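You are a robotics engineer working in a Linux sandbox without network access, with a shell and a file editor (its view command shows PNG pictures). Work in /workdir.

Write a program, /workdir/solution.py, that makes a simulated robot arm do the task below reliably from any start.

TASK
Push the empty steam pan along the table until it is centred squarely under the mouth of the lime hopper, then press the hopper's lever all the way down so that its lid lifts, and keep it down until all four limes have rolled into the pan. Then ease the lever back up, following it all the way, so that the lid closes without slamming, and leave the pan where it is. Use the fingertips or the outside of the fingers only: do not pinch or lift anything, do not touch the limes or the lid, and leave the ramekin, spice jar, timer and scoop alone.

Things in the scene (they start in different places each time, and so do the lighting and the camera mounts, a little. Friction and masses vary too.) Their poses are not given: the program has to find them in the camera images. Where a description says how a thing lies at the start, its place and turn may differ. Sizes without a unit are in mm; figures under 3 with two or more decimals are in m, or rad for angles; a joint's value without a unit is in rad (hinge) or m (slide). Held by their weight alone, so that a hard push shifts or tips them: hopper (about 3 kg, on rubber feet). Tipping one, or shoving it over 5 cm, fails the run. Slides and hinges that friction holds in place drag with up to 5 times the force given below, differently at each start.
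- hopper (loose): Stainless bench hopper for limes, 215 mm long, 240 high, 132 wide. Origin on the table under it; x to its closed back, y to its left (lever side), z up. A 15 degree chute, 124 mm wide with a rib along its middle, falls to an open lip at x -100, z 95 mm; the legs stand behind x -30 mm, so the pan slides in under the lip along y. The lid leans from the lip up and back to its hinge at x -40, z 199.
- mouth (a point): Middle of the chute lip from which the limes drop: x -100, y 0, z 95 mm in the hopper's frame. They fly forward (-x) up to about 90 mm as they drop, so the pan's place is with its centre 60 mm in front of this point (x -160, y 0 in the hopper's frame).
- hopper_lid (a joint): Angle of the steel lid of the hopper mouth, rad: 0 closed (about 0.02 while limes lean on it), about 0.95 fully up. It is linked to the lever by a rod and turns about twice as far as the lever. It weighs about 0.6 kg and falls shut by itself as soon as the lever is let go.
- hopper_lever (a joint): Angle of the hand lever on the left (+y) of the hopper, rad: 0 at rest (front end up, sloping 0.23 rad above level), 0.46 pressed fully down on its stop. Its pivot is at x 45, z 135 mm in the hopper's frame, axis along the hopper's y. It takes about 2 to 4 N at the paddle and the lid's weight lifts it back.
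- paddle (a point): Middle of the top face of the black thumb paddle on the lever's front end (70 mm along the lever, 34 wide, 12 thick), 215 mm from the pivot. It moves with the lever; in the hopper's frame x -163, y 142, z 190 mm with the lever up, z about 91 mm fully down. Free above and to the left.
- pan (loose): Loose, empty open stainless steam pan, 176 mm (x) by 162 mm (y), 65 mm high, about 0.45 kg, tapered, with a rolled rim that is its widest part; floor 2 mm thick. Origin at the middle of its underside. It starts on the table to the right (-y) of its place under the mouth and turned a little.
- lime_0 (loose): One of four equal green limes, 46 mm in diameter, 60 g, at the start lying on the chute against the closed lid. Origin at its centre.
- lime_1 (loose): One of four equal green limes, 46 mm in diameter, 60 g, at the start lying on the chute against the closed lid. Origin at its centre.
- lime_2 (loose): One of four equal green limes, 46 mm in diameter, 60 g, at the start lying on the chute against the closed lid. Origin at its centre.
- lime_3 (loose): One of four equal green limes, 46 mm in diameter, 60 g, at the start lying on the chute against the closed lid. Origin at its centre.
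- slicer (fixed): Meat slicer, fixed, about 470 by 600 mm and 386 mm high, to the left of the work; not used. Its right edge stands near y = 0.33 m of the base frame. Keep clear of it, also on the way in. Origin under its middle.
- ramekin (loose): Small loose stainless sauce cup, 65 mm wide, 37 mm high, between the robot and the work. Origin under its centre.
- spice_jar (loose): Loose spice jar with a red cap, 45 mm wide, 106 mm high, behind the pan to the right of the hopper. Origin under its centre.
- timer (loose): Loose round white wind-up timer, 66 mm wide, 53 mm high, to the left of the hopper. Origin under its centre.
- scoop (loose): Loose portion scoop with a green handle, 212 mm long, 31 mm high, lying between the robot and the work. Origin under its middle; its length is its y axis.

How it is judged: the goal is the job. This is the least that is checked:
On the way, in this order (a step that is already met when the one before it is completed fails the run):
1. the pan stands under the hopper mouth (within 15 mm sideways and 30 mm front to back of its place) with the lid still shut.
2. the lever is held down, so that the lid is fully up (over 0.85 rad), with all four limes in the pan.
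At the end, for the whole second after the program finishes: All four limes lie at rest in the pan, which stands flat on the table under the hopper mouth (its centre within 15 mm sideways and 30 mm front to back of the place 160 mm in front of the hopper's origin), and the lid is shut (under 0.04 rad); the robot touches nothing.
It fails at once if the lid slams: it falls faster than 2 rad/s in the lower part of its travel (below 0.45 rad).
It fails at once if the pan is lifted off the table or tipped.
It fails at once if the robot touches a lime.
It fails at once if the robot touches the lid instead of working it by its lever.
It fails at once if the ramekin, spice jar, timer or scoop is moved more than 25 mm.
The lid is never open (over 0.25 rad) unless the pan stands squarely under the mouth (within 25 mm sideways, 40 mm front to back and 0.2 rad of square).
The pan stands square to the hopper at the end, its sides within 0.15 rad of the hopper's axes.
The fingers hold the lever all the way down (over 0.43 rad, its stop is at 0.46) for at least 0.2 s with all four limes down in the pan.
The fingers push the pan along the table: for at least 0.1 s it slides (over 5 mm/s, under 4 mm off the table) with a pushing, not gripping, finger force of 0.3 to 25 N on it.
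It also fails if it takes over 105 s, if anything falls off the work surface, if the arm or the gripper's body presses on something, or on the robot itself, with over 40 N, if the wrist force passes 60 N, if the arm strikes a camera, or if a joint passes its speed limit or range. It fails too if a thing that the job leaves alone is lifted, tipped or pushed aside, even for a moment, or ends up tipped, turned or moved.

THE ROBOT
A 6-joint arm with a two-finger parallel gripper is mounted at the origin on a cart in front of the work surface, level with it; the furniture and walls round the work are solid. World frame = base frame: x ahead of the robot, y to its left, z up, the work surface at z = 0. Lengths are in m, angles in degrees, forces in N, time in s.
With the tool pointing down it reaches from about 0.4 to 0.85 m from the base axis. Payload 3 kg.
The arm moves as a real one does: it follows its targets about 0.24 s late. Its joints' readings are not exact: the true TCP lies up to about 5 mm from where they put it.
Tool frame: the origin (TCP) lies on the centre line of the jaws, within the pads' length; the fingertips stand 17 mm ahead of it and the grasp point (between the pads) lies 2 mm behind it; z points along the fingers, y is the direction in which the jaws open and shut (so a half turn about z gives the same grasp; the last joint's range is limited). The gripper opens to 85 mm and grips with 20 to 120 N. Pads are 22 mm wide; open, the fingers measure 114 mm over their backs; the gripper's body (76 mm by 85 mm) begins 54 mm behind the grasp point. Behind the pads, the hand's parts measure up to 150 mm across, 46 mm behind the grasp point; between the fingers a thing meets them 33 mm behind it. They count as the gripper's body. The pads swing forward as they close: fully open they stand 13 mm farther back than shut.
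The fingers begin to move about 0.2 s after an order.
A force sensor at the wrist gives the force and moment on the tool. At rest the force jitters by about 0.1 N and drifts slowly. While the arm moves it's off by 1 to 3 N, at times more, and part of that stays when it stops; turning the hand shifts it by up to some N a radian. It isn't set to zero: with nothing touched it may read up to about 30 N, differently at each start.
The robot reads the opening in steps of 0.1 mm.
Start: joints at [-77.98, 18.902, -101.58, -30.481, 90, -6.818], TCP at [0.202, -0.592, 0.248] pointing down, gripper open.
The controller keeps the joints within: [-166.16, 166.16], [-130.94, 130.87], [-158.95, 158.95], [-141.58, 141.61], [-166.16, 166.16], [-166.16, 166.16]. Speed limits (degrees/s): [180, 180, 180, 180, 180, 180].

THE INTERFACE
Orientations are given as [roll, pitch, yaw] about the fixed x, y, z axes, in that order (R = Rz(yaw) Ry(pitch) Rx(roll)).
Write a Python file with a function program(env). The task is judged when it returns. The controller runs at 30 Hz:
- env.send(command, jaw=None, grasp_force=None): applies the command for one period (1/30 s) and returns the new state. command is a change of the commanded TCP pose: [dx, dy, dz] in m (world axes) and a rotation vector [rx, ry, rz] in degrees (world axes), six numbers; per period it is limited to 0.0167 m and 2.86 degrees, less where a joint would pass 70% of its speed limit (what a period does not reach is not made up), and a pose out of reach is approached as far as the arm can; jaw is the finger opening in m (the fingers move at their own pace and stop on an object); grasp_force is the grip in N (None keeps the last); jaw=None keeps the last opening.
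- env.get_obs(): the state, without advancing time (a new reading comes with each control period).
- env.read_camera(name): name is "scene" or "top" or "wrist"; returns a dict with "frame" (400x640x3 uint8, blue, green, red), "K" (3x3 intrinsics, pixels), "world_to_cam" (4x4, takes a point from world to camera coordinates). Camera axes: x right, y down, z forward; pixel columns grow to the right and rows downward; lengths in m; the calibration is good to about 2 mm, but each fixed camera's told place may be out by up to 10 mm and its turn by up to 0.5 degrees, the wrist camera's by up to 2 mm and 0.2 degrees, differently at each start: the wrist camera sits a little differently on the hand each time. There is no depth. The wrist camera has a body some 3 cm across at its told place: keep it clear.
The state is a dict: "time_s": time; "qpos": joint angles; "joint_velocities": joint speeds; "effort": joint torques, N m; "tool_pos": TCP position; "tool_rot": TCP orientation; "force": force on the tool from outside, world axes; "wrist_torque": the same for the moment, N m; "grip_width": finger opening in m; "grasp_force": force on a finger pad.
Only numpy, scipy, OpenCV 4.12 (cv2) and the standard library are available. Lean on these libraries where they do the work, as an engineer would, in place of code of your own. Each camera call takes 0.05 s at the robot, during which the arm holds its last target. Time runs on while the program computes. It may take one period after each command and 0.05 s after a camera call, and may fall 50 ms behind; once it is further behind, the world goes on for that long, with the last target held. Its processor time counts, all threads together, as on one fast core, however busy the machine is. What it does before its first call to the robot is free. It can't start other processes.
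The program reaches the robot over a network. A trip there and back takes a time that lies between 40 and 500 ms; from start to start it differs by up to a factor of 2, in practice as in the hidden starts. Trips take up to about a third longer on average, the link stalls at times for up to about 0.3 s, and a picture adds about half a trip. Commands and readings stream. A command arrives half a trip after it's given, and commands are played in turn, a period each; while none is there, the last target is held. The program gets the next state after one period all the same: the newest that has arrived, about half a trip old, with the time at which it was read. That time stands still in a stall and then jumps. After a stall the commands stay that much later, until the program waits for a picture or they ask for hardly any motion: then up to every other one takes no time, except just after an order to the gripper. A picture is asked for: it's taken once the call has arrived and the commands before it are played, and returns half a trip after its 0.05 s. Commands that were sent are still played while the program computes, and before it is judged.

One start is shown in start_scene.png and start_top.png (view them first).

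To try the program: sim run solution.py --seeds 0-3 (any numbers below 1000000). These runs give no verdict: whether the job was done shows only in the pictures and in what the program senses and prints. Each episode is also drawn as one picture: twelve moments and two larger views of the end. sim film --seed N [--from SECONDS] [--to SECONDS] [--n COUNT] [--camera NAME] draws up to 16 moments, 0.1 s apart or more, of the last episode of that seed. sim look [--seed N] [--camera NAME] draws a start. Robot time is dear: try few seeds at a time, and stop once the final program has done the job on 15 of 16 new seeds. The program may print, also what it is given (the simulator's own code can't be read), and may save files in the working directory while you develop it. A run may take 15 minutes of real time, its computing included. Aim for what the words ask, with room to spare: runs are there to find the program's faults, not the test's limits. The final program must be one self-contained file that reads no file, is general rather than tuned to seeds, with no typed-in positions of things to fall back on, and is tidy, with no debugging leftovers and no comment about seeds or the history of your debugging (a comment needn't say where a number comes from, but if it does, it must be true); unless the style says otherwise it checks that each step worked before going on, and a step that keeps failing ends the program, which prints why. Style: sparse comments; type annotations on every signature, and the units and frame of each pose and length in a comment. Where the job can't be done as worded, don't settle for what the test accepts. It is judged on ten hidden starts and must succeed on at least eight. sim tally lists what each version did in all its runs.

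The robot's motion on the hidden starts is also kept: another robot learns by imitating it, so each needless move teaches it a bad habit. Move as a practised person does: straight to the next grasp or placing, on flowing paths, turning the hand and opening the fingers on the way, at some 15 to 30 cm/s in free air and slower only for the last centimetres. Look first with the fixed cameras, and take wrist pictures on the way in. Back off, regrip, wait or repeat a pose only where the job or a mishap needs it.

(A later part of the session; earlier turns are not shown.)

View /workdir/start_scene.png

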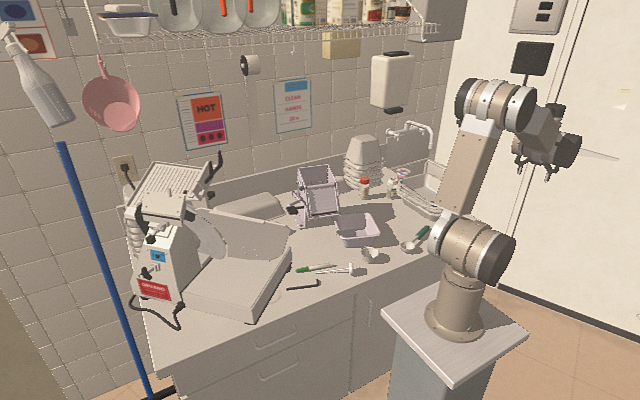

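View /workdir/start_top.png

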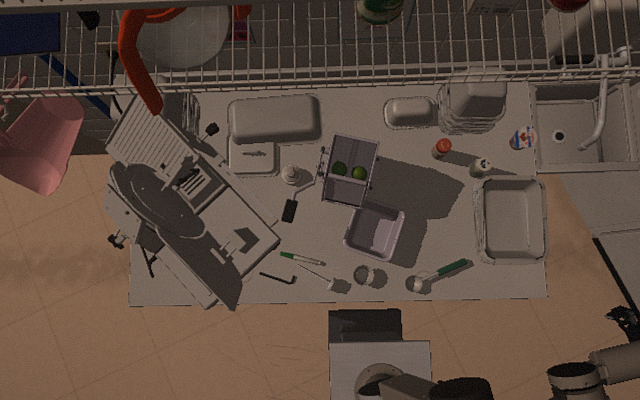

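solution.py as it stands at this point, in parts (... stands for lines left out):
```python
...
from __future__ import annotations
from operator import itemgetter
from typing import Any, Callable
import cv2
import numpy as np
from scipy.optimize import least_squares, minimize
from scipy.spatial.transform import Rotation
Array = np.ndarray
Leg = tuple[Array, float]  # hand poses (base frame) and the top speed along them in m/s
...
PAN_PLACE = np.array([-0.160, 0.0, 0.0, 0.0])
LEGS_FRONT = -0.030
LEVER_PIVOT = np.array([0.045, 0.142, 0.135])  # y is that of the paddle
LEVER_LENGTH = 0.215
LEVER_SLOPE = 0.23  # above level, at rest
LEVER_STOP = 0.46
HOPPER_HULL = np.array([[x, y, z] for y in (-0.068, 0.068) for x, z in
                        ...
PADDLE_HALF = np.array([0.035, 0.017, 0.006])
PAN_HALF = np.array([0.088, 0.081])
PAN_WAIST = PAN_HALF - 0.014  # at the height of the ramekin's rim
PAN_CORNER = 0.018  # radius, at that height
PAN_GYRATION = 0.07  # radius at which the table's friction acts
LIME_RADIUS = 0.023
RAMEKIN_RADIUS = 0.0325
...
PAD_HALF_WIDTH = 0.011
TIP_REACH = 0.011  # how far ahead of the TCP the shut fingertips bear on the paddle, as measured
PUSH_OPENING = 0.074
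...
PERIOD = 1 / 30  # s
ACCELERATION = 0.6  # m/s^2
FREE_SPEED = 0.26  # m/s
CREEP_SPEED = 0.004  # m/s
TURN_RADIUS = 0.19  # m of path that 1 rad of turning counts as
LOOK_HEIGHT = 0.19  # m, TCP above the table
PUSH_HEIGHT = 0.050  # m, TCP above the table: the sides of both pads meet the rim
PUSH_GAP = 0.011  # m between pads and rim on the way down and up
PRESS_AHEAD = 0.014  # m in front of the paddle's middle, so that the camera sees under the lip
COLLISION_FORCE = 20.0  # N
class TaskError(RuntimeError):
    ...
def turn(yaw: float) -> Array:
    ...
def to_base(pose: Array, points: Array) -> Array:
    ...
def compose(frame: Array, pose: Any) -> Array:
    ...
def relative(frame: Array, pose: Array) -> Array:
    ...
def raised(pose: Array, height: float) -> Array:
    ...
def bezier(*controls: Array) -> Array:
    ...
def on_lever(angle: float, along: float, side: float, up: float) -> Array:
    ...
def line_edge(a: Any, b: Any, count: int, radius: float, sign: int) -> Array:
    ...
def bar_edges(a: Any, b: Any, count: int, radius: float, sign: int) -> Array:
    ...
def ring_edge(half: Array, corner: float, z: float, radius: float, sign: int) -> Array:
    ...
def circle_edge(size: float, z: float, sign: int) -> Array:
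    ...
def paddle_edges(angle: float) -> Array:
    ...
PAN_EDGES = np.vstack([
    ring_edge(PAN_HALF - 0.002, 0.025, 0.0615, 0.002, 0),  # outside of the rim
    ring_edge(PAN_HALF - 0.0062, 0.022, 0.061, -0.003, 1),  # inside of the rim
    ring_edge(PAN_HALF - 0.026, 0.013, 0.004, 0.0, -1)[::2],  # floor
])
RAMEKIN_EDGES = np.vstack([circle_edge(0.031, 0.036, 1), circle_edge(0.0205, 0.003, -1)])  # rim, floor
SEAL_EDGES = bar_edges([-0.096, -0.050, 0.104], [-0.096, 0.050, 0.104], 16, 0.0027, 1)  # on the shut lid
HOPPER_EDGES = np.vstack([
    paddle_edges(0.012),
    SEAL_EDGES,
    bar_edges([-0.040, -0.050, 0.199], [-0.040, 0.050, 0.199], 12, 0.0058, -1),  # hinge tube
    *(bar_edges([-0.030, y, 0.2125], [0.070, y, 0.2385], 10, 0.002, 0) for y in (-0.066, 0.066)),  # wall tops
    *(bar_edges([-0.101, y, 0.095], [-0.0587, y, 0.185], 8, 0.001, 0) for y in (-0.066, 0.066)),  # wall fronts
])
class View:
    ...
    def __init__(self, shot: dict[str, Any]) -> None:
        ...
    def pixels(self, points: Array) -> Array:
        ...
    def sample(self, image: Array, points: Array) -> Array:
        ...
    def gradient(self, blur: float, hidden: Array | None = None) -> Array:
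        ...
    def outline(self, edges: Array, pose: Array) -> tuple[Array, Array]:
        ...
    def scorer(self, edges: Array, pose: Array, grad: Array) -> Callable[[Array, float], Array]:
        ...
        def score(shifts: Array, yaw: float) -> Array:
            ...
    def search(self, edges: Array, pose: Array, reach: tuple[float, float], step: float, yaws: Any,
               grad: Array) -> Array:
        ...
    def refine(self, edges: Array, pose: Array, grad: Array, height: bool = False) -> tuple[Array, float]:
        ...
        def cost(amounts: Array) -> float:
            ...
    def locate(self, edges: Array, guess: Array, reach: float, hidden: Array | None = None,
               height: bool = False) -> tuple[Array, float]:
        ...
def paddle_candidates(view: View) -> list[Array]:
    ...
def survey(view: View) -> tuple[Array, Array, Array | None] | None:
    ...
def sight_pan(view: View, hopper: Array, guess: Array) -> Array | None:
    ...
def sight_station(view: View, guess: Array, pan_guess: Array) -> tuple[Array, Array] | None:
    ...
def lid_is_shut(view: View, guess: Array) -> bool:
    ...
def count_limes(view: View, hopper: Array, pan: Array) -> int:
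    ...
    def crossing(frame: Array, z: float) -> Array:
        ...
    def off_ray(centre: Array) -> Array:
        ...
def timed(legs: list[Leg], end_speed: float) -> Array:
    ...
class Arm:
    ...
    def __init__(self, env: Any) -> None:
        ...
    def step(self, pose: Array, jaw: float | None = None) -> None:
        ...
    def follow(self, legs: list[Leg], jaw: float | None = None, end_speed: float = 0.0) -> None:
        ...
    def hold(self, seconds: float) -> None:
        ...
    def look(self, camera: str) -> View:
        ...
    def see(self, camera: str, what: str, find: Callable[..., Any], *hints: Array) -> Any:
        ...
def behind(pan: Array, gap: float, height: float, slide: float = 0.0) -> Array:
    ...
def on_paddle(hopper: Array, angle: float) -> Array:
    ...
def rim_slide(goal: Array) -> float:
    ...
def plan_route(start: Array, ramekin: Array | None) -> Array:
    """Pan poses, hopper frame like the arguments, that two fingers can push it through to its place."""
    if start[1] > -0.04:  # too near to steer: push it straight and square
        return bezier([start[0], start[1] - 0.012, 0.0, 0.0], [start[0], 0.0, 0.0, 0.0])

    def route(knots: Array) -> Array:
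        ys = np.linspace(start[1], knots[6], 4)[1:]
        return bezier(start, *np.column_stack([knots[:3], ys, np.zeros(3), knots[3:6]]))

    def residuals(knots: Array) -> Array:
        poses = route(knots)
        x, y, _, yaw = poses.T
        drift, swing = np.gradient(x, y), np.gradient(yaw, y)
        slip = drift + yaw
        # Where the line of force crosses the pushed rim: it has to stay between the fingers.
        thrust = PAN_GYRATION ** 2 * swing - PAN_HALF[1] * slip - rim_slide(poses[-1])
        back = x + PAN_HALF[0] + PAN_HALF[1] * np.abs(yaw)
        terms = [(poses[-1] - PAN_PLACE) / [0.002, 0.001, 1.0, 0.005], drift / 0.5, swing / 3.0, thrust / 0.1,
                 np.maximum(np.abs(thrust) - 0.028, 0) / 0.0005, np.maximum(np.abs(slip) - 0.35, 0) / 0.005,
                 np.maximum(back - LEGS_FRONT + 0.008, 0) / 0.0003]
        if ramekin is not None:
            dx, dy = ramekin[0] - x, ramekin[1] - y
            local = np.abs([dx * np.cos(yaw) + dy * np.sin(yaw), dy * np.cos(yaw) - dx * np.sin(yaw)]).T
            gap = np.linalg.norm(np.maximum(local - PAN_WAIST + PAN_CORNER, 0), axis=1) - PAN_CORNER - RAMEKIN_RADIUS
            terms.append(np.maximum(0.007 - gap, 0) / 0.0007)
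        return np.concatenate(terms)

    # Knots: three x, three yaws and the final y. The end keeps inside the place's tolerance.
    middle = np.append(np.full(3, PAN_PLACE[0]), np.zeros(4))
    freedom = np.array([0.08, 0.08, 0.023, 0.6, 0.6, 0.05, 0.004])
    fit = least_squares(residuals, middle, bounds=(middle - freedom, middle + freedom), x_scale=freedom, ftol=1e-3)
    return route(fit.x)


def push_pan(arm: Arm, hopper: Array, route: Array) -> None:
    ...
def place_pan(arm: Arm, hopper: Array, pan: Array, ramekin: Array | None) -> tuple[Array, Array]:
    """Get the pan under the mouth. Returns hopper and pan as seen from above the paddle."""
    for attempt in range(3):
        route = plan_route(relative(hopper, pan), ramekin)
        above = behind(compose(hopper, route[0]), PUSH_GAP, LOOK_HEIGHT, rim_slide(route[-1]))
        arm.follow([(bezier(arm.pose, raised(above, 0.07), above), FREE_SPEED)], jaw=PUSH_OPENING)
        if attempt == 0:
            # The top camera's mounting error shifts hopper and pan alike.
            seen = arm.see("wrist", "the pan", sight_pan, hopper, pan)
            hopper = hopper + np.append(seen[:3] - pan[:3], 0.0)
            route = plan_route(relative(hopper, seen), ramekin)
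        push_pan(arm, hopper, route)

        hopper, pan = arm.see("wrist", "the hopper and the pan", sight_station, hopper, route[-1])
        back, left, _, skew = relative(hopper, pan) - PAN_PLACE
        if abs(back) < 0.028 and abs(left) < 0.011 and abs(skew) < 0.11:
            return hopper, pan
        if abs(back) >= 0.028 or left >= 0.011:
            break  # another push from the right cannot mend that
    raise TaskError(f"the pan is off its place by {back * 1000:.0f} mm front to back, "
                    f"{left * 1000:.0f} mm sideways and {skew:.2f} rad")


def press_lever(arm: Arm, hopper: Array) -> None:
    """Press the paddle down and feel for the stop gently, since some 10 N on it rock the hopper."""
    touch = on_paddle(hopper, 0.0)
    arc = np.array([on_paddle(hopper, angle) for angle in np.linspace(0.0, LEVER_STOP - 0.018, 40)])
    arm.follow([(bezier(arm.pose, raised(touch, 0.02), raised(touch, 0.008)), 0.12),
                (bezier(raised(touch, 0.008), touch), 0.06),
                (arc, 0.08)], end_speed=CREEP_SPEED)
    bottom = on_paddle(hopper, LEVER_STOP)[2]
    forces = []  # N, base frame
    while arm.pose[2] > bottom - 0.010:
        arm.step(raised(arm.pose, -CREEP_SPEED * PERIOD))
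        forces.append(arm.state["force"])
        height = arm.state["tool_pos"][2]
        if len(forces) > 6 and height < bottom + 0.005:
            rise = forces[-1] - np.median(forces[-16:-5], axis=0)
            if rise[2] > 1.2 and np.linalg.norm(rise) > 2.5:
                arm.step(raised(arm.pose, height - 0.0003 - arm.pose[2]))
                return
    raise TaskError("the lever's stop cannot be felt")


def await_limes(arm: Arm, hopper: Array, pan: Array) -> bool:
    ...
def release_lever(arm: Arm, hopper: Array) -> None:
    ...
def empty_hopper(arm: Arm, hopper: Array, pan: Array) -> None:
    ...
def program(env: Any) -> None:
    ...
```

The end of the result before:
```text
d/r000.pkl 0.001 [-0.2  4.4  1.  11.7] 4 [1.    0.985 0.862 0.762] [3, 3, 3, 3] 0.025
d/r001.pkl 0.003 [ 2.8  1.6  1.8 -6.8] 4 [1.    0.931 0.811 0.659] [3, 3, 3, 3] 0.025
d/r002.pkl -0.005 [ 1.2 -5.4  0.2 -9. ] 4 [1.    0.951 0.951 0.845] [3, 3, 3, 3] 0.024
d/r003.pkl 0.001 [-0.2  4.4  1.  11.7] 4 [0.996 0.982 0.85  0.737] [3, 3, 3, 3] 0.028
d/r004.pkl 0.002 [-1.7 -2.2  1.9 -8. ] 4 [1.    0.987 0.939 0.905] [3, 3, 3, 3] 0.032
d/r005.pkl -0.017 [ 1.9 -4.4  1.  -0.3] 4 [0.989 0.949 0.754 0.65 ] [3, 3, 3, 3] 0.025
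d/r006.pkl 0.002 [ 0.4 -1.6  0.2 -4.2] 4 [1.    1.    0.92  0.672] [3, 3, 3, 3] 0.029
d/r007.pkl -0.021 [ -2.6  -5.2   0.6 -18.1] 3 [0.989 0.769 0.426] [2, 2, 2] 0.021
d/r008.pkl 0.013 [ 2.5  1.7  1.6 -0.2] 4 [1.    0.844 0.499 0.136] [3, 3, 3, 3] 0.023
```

```bash
cd /workdir; cat solution.py hook.py > dev.py; sim run dev.py --seeds 118,143,133,135; cat > df.py <<'E'
import sys,pickle
from solution import *
rows=[]
for n in sys.argv[1:]:
    S=pickle.load(open(f'd/{n}.pkl','rb'))['shots']; a,b=View(S[0]),View(S[-1]); h,p,r=survey(a)
    if r is not None:
        r0=compose(h,r); r1,s=b.refine(RAMEKIN_EDGES,b.search(RAMEKIN_EDGES,r0,(.02,.02),.001,(0.,),b.gradient(.7)),b.gradient(.7)); print(n,'ramekin moved',((r1-r0)[:2]*1000).round(1),round(s,2))
    c=a.pixels(compose(h,PAN_PLACE)[:3]).astype(int)
    cr=lambda f:cv2.resize(cv2.convertScaleAbs(f[c[1]-50:c[1]+50,c[0]-60:c[0]+60],alpha=1.4),None,fx=4,fy=4,interpolation=cv2.INTER_CUBIC)
    rows.append(np.hstack([cr(a.frame),cr(b.frame),S[3]['frame']]))
cv2.imwrite('v.png',np.vstack(rows))
E
python3 df.py r009 r010 r011 r012
```

View /workdir/v.png

```text
seed 118: ran (17.08 s, 0.12 s of it while the program computed)
  peaks (forces smoothed over 0.04 s; joint_speed as a share of its limit): {'wrist_N': 11.45, 'joint_speed': 0.55}
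  printed:
    plan_route (array([-0.16 , -0.161,  0.   ,  0.118]), array([-0.24 , -0.033,  0.   ,  0.01 ]), array([23.,  4.,  0., 19.]))
    sight_pan [ 0.9 -6.4 -0.9  4.1]
    plan_route (array([-0.16 , -0.161,  0.   ,  0.122]), array([-0.24 , -0.033,  0.   ,  0.01 ]), array([23.,  4.,  0., 20.]))
    sight_station (array([ 2.4,  1.6,  0.9, -0. ]), 'PAN', array([24.2,  0.3,  0. , 10.2]))
    press_lever ('stop err', -1.5, 12.6917)
    count_limes 4
    lid_is_shut (np.True_, array([0.5, 0.5, 0.7, 1.1]))
    Done: four limes in the pan, lid shut.
    saved r011
seed 143: ran (16.6 s, 0.12 s of it while the program computed)
  peaks (forces smoothed over 0.04 s; joint_speed as a share of its limit): {'wrist_N': 11.65, 'joint_speed': 0.57}
  printed:
    plan_route (array([-0.16 , -0.101,  0.   , -0.102]), array([-0.247,  0.052,  0.   , -0.047]), array([ 23.,  -1.,   0., -17.]))
    sight_pan [  0.3  -5.4  -2.1 -16. ]
    plan_route (array([-0.16 , -0.101,  0.   , -0.118]), array([-0.247,  0.052,  0.   , -0.047]), array([ 23.,  -1.,   0., -18.]))
    sight_station (array([ -2.4,  -4.6,   1. , -16.4]), 'PAN', array([24.7, -1.6,  0. , -2.1]))
    press_lever ('stop err', -1.2, 12.0083)
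    count_limes 4
    lid_is_shut (np.True_, array([ 1.2, -0.1, -2.1,  7.6]))
    Done: four limes in the pan, lid shut.
    saved r012
seed 133: ran (16.52 s, 0.13 s of it while the program computed)
  peaks (forces smoothed over 0.04 s; joint_speed as a share of its limit): {'wrist_N': 11.01, 'joint_speed': 0.56}
  printed:
    plan_route (array([-0.162, -0.151,  0.   ,  0.097]), array([-0.26 , -0.022,  0.   , -0.047]), array([12.,  0.,  0.,  2.]))
    sight_pan [-5.9 -6.1 -1.7 11.5]
    plan_route (array([-0.162, -0.151,  0.   ,  0.109]), array([-0.26 , -0.022,  0.   , -0.047]), array([12.,  0.,  0.,  2.]))
    sight_station (array([-0.6, -5.3,  3.4, -5. ]), 'PAN', array([15. ,  1.3,  0. , 24.1]))
    press_lever ('stop err', 0.1, 12.2167)
    count_limes 4
    lid_is_shut (np.True_, array([ 0. , -0.4, -2.3, -0.6]))
    Done: four limes in the pan, lid shut.
    saved r009
seed 135: ran (17.01 s, 0.12 s of it while the program computed)
  peaks (forces smoothed over 0.04 s; joint_speed as a share of its limit): {'wrist_N': 10.49, 'joint_speed': 0.56}
  printed:
    plan_route (array([-0.171, -0.153,  0.   , -0.008]), array([-0.25 ,  0.077,  0.   ,  0.021]), array([13., -2.,  0., -1.]))
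    sight_pan [ 1.5  3.2 -3.6 -6.7]
    plan_route (array([-0.171, -0.153,  0.   , -0.014]), array([-0.25 ,  0.077,  0.   ,  0.021]), array([13., -2.,  0., -1.]))
    sight_station (array([  2.2,  -5.2,   3.1, -19.9]), 'PAN', array([12.4, -1.2,  0. , 10.7]))
    press_lever ('stop err', 0.2, 12.4667)
    count_limes 4
    lid_is_shut (np.True_, array([ 0.5, -0.7,  0.5, -6.3]))
    Done: four limes in the pan, lid shut.
    saved r010
seed 118 drawn, picture: /workdir/pics/film_17_118.png
seed 133 drawn, picture: /workdir/pics/film_17_133.png
seed 135 drawn, picture: /workdir/pics/film_17_135.png
seed 143 drawn, picture: /workdir/pics/film_17_143.png
4 run
r009 ramekin moved [-2.7  0.2] 0.54
r010 ramekin moved [ -6.1 -11.1] 0.4
r011 ramekin moved [-12.8  13.7] 0.61
r012 ramekin moved [-4.3  0.7] 0.36
```

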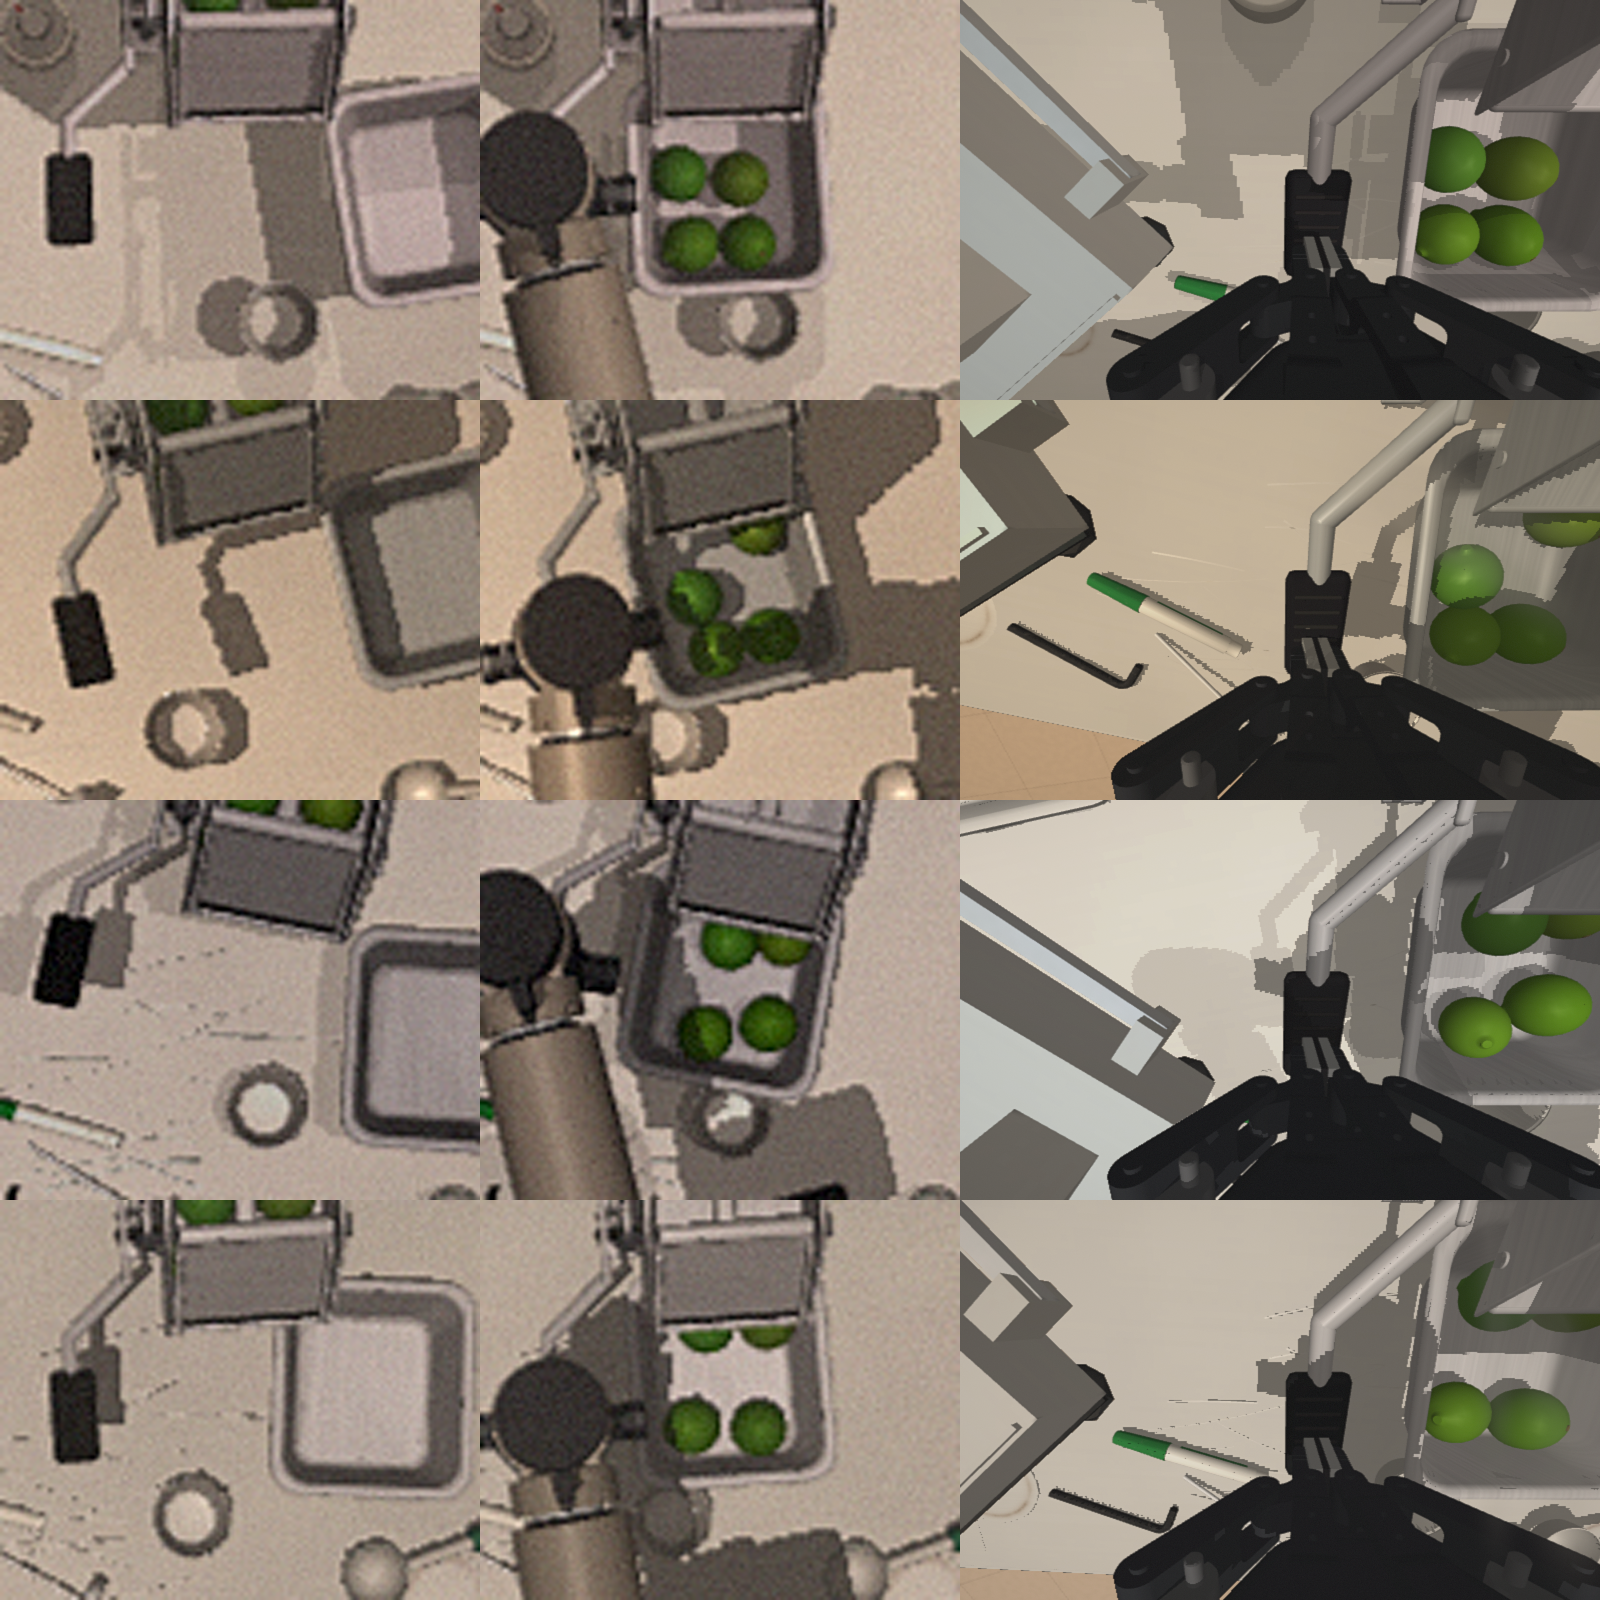

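```bash
cd /workdir; python3 -c "
import pickle,numpy as np
np.set_printoptions(precision=1,suppress=True,linewidth=200)
for n in ('r012','r006'):
    d=pickle.load(open(f'd/{n}.pkl','rb')); S=d['shots']; L=d['log']; print(n,[(s['t'],s['i']) for s in S])
    i0=S[1]['i']; f0=np.mean([o['force'] for p,o in L[i0+5:i0+25]],0)
    for i in range(i0+33,i0+120,3): p,o=L[i]; print(i,round(o['time_s'],2),p*1000,o['tool_pos']*1000,o['force']-f0,round(o['grip_width'],3))
    T=np.array([o['time_s'] for p,o in L]);Z=np.array([o['tool_pos'][2] for p,o in L]); k=np.r_[True,np.diff(T)>0.01]&(np.arange(len(T))>S[3]['i'])&(Z<.2)
    print('max rise mm/s',(np.diff(Z[k])/np.diff(T[k])).max()*1000)
"; sim film --seed 143 --from 4.6 --to 7.6 --n 16 --camera wrist; sim film --seed 143 --from 9.5 --to 16 --n 16 --camera top
```

```text
r012 [(0, 0), (2.8333, 76), (8.1417, 228), (12.0083, 337), (14.675, 409), (14.675, 409)]
109 4.21 [ 489.3 -190.3   55.9] [ 491.4 -186.9   84. ] [-0.6  0.2 -1.3] 0.074
112 4.31 [ 489.4 -189.4   51. ] [ 491.2 -186.8   74.1] [ 0.4 -1.1 -0. ] 0.074
115 4.41 [ 489.5 -185.6   48.2] [ 491.  -187.    66.6] [ 1.3  0.  -0.3] 0.074
118 4.51 [ 489.8 -180.6   47.9] [ 490.5 -188.1   60.5] [ 0.2  0.5 -1. ] 0.074
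121 4.61 [ 491.  -174.    47.9] [ 490.  -188.    55.3] [ 0.8  0.6 -0.8] 0.074
124 4.7 [ 493.4 -165.3   47.9] [ 489.4 -187.5   52. ] [ 0.2 -0.1 -1.1] 0.074
127 4.81 [ 496.1 -156.7   47.9] [ 488.8 -185.5   50. ] [ 0.1 -0.3 -0.4] 0.074
130 4.9 [ 499.2 -148.3   47.9] [ 489.9 -179.9   49.2] [ 0.8 -0.3 -0.6] 0.074
133 5.0 [ 502.4 -139.8   47.9] [ 492.  -172.    48.9] [-0.1 -1.6  0.5] 0.074
136 5.11 [ 505.5 -131.4   47.9] [ 494.9 -162.6   48.7] [ 0.3 -1.4  0.1] 0.074
139 5.21 [ 508.5 -122.9   47.9] [ 497.7 -153.8   48.5] [ 0.2 -1.7  0.3] 0.074
142 5.31 [ 511.2 -114.4   47.9] [ 500.2 -144.9   48.3] [ 1.2 -0.8  0.8] 0.074
145 5.41 [ 513.5 -105.6   47.9] [ 502.5 -136.    48. ] [ 0.6 -1.6 -0.3] 0.074
148 5.51 [515.  -96.8  47.9] [ 504.9 -127.2   47.7] [-1.  -1.  -2.2] 0.074
151 5.61 [515.7 -87.8  47.9] [ 508.7 -119.1   48.4] [ 1.  -0.5 -1.7] 0.074
154 5.71 [515.4 -81.1  47.9] [ 511.4 -110.6   48.4] [-0.5 -0.3 -0.7] 0.074
157 5.81 [515.2 -79.6  47.9] [ 513.4 -101.9   48.4] [-0.3 -3.2  0.1] 0.074
160 5.91 [515.2 -79.6  47.9] [515.  -93.5  48.4] [ 0.  -1.1 -0.4] 0.074
163 6.01 [515.3 -80.   47.9] [516.1 -87.2  48.4] [ 0.4 -1.1 -0.6] 0.074
166 6.11 [515.5 -84.8  48.1] [516.7 -83.6  48.4] [ 0.  -1.1  0. ] 0.074
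169 6.21 [515.8 -90.   55.2] [516.7 -81.8  48.2] [ 1.  -1.2  0.5] 0.074
172 6.31 [515.8 -90.5  65.1] [515.9 -81.3  47.7] [ 0.8 -1.4 -0.1] 0.074
175 6.41 [515.8 -90.6  75. ] [516.2 -81.4  48.4] [ 0.6  0.7 -1.4] 0.06
178 6.51 [515.8 -90.3  86.6] [515.9 -83.7  52.9] [ 0.2  0.3 -1.8] 0.045
181 6.6 [515.4 -88.3 103.4] [515.5 -86.1  59.8] [-0.3  0.3 -1.6] 0.031
184 6.71 [514.4 -82.4 125.6] [515.2 -87.9  69.6] [1.  0.4 0.4] 0.014
187 6.81 [512.5 -71.7 149. ] [514.4 -87.9  80.4] [ 1.4 -1.2 -0.5] 0.001
190 6.91 [509.9 -57.4 170.3] [512.7 -87.3  94.3] [1.6 1.2 0.1] 0.0
193 7.01 [506.8 -40.1 189.2] [511.7 -85.3 112.8] [ 0.6 -0.1 -1. ] 0.0
max rise mm/s 80.58122491900933
r006 [(0, 0), (3.275, 89), (8.6083, 240), (12.2167, 339), (15.05, 408)]
122 4.71 [509.6 -41.7  57.9] [514.4 -38.1  94. ] [ 0.6 -0.1  0.3] 0.074
125 4.82 [509.7 -40.9  53.1] [513.8 -38.   81.5] [-0.9  0.8  0.2] 0.074
128 4.92 [510.2 -37.3  50.1] [513.4 -38.1  73.3] [-0.5 -0.4 -0. ] 0.074
131 5.02 [510.9 -32.4  49.8] [512.3 -39.   66.1] [-0.   0.9  0.5] 0.074
134 5.12 [511.9 -26.1  49.8] [511.3 -39.6  60. ] [-0.1  0.9  0.2] 0.074
137 5.22 [513.5 -17.3  49.8] [510.9 -39.5  55.5] [-0.1 -0.1 -0.1] 0.074
140 5.32 [515.   -8.5  49.8] [510.6 -39.1  52.7] [-0.6 -0.9 -0.3] 0.074
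143 5.42 [516.5   0.2  49.8] [510.6 -34.1  51.1] [ 0.4  0.2 -0.3] 0.074
146 5.52 [518.1   9.   49.8] [510.5 -26.4  49.8] [-0.5  1.   1.1] 0.074
149 5.62 [519.7  17.8  49.8] [511.1 -17.6  49.2] [-0.3 -1.4 -1.8] 0.074
152 5.71 [521.2  26.5  49.8] [513.9  -9.6  50.2] [ 0.  -0.7 -1.3] 0.074
155 5.82 [522.8  35.3  49.8] [516.9  -0.2  51.2] [-1.2 -0.9  0.4] 0.074
158 5.91 [524.4  44.   49.8] [518.3   7.9  50.9] [-0.5 -0.6  0.6] 0.074
161 6.02 [525.9  52.8  49.8] [520.   17.5  50.7] [-0.2 -0.9  1.3] 0.074
164 6.11 [527.5  61.5  49.8] [521.4  25.6  50.6] [-0.2 -1.3  0.6] 0.074
167 6.22 [528.3  65.9  49.8] [523.1  35.1  50.5] [-0.6 -0.1  0.7] 0.074
170 6.31 [528.4  66.6  49.8] [524.5  43.1  50.5] [-0.6 -0.7  1.3] 0.074
173 6.42 [528.4  66.6  49.8] [526.1  52.3  50.4] [-0.1 -0.6  1.3] 0.074
176 6.52 [528.2  65.3  49.8] [527.3  59.   50.4] [-0.5 -0.1  1.1] 0.074
179 6.62 [527.1  58.7  51.1] [527.9  62.9  50.4] [ 0.5 -0.6  2.1] 0.074
182 6.72 [526.6  56.   60.4] [528.2  64.8  50.4] [-0.  -0.3  1. ] 0.074
185 6.82 [526.6  55.8  70.4] [528.3  65.1  50.4] [ 0.3 -0.   0.5] 0.074
188 6.91 [526.6  55.8  80.4] [528.   65.1  50.1] [0.4 0.8 0.2] 0.062
191 7.02 [526.6  56.4  93.6] [528.4  62.7  54.2] [-0.5  0.9 -0.2] 0.046
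194 7.12 [527.   59.6 112.5] [528.3  59.9  62.3] [-0.3  0.3 -0.3] 0.031
197 7.22 [527.7  67.3 135.9] [527.9  58.1  71.6] [ 0.2  0.4 -0.4] 0.016
200 7.32 [529.   79.5 158.6] [527.2  57.7  82.4] [0.6 1.2 0.3] 0.001
203 7.41 [530.5  95.3 179.1] [525.1  57.8  93.9] [-1.   0.2 -0.7] 0.0
206 7.51 [532.4 113.8 197.1] [525.1  59.2 111.1] [-1.  -0.8 -0.7] 0.0
max rise mm/s 80.91452948085224
picture: /workdir/pics/part_0_143.png
picture: /workdir/pics/part_1_143.png
```

View /workdir/pics/part_0_143.png

View /workdir/pics/part_1_143.png

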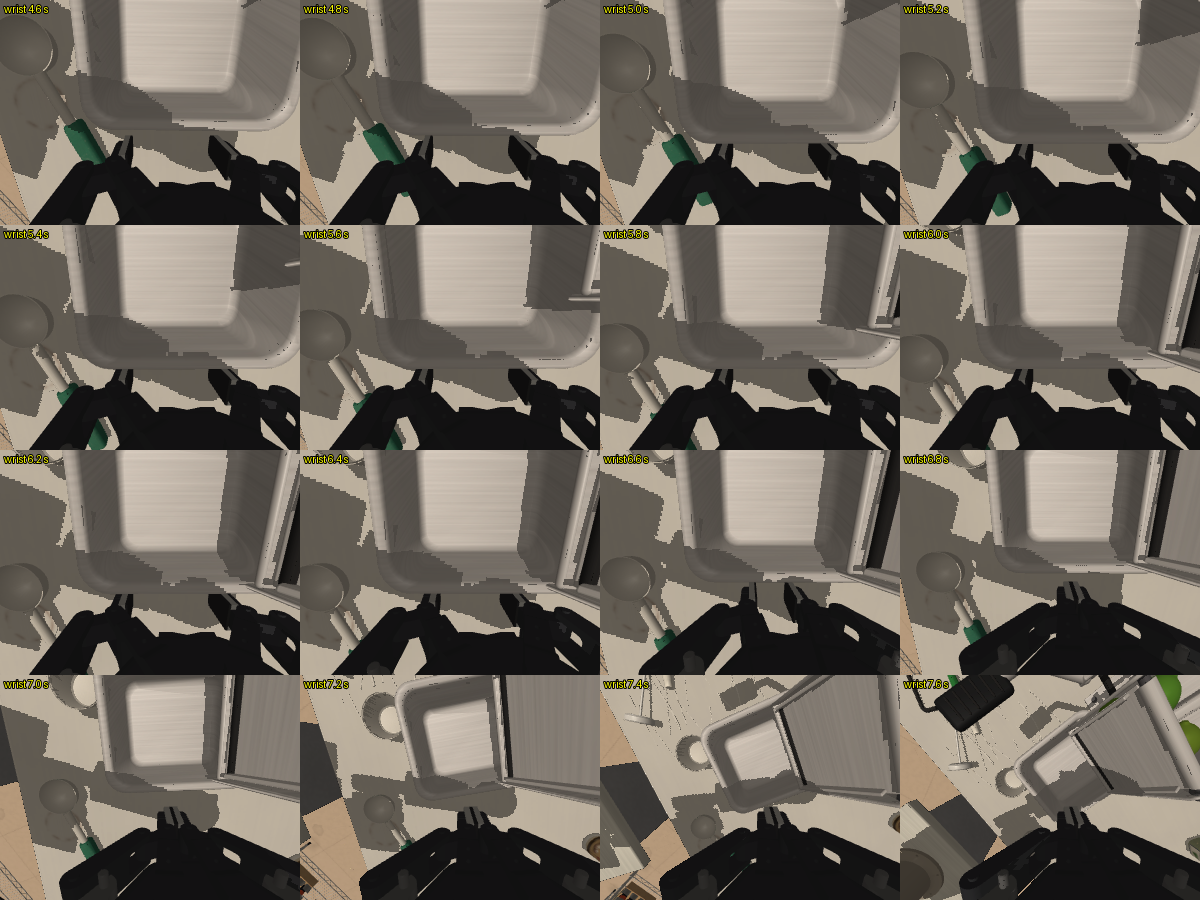

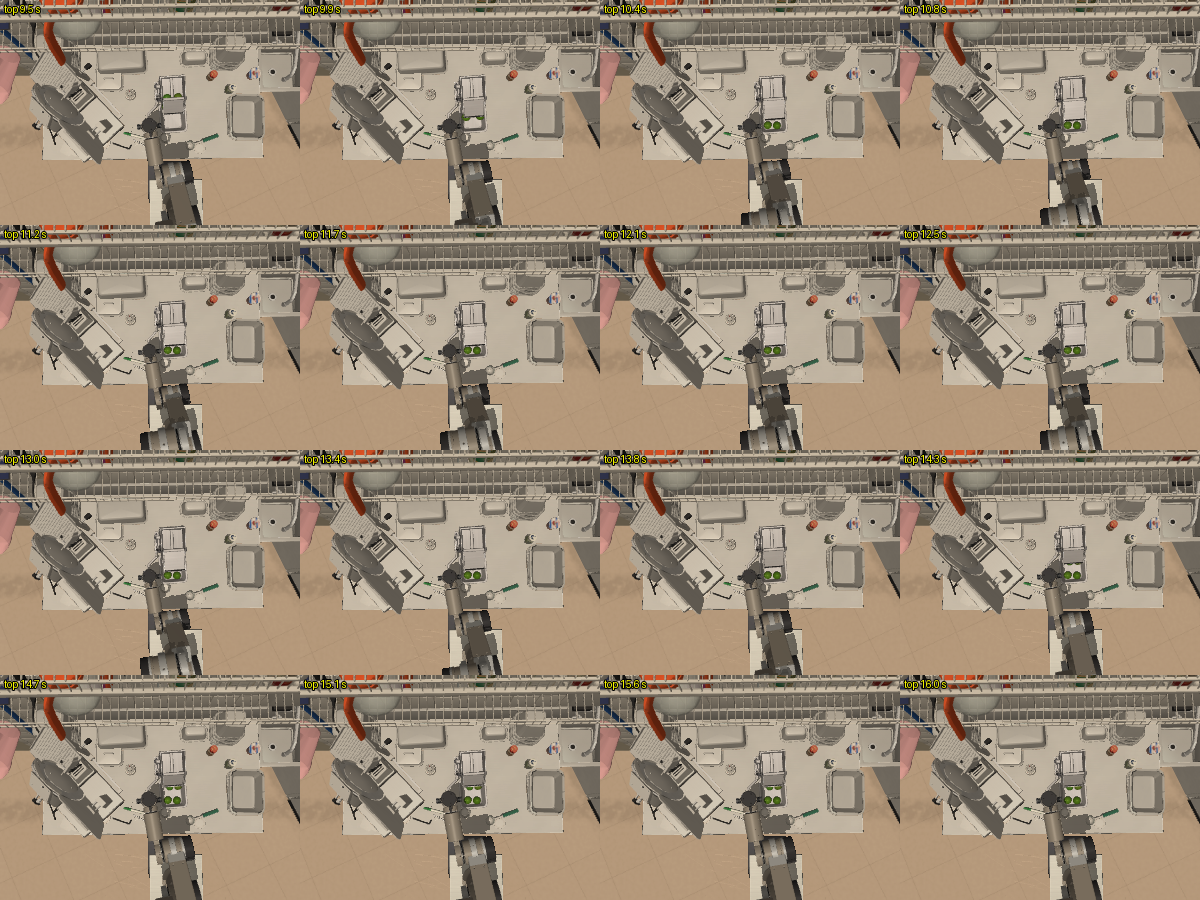

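```bash
cd /workdir; python3 - <<'E'
s=open('solution.py').read()
a=s.index("        if abs(back) < 0.028"); b=s.index("def press_lever")
s=s[:a]+'''        if left > -0.010 and abs(skew) < 0.09:
            break  # neither short nor askew, so another push would not help
    if abs(back) > 0.030 or abs(left) > 0.014 or abs(skew) > 0.13:
        raise TaskError(f"the pan is off its place by {back * 1000:.0f} mm front to back, "
                        f"{left * 1000:.0f} mm sideways and {skew:.2f} rad")
    if route[-1, 0] - PAN_PLACE[0] > 0.005 and ramekin is not None:
        print("The ramekin is in the way, so the pan is set back from its place.")
    print(f"Pan placed: {back * 1000:+.0f} mm back, {left * 1000:+.0f} mm left, {skew:+.2f} rad.")
    return hopper, pan


'''+s[b:]
s=s.replace("""    if start[1] > -0.04:""","""    if start[1] > -0.05:""")
open('solution.py','w').write(s)
E
cat > t10.py <<'E'
from solution import *
import pickle,glob
for f in sorted(glob.glob('d/r*.pkl')):
    S=pickle.load(open(f,'rb'))['shots']; W=[s for s in S if s['name']=='wrist']
    h,p,r=survey(View(S[0])); s,s1=View(W[0]).locate(PAN_EDGES,p,.03,to_base(h,HOPPER_HULL),True); h[:3]+=s[:3]-p[:3]
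    v=View(W[1]); h2,s2=v.locate(HOPPER_EDGES,h,.012,height=True); p2,s3=v.locate(PAN_EDGES,compose(h2,PAN_PLACE),.03,to_base(h2,HOPPER_HULL))
    v=View(W[-1]); h3,_=v.locate(HOPPER_EDGES,h2,.003,height=True); s4=v.scorer(SEAL_EDGES,h3,v.gradient(1.))(np.zeros((1,3)),0.)[0]
    print(f,np.round([s1,s2,s3,s4],2))
E
python3 t10.py
cat solution.py hook.py > dev.py; cat >> dev.py <<'E'
_pp=push_pan; _n=[0]
def push_pan(arm,hopper,route):
    _n[0]+=1
    return _pp(arm,hopper,route[:48] if _n[0]==1 else route)
E
sim run dev.py --seeds 123
```

```text
d/r000.pkl [0.41 0.53 0.35 0.77]
d/r001.pkl [0.43 0.46 0.39 0.  ]
d/r002.pkl [0.41 0.47 0.41 0.02]
d/r003.pkl [0.41 0.53 0.35 0.8 ]
d/r004.pkl [ 0.46  0.51  0.4  -0.  ]
d/r005.pkl [0.5  0.48 0.43 0.73]
d/r006.pkl [0.42 0.51 0.49 0.79]
d/r007.pkl [0.41 0.43 0.26 0.  ]
d/r008.pkl [0.48 0.51 0.41 0.02]
d/r009.pkl [0.41 0.49 0.38 0.75]
d/r010.pkl [0.4  0.44 0.31 0.67]
d/r011.pkl [0.48 0.54 0.41 0.8 ]
d/r012.pkl [0.41 0.45 0.26 0.75]
seed 123: ran (22.82 s, 0.07 s of it while the program computed)
  peaks (forces smoothed over 0.04 s; joint_speed as a share of its limit): {'wrist_N': 8.02, 'joint_speed': 0.58}
  printed:
    plan_route (array([-0.169, -0.103,  0.   , -0.067]), None, array([-1.,  0.,  0., -1.]))
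    sight_pan [ -9.7 -12.5  -2.   -4.3]
    plan_route (array([-0.169, -0.103,  0.   , -0.071]), None, array([-1.,  0.,  0., -1.]))
    sight_station (array([ 1.6, -1.1,  4.9, -5.5]), 'PAN', array([ -3.8, -22.5,   0. ,  -3.6]))
    plan_route (array([-0.164, -0.022,  0.   , -0.004]), None, array([-4.,  0.,  0.,  0.]))
    sight_station (array([ 0.2,  0.4, -0. ,  2.6]), 'PAN', array([-4.9, -1.9,  0. ,  1.3]))
    Pan placed: -5 mm back, -2 mm left, +0.00 rad.
    press_lever ('stop err', -3.1, 18.3583)
    count_limes 4
    lid_is_shut (np.True_, array([-0. ,  0. , -0.6, -3.3]))
    Done: four limes in the pan, lid shut.
    saved r013
seed 123 drawn, picture: /workdir/pics/film_18_123.png
1 run
```

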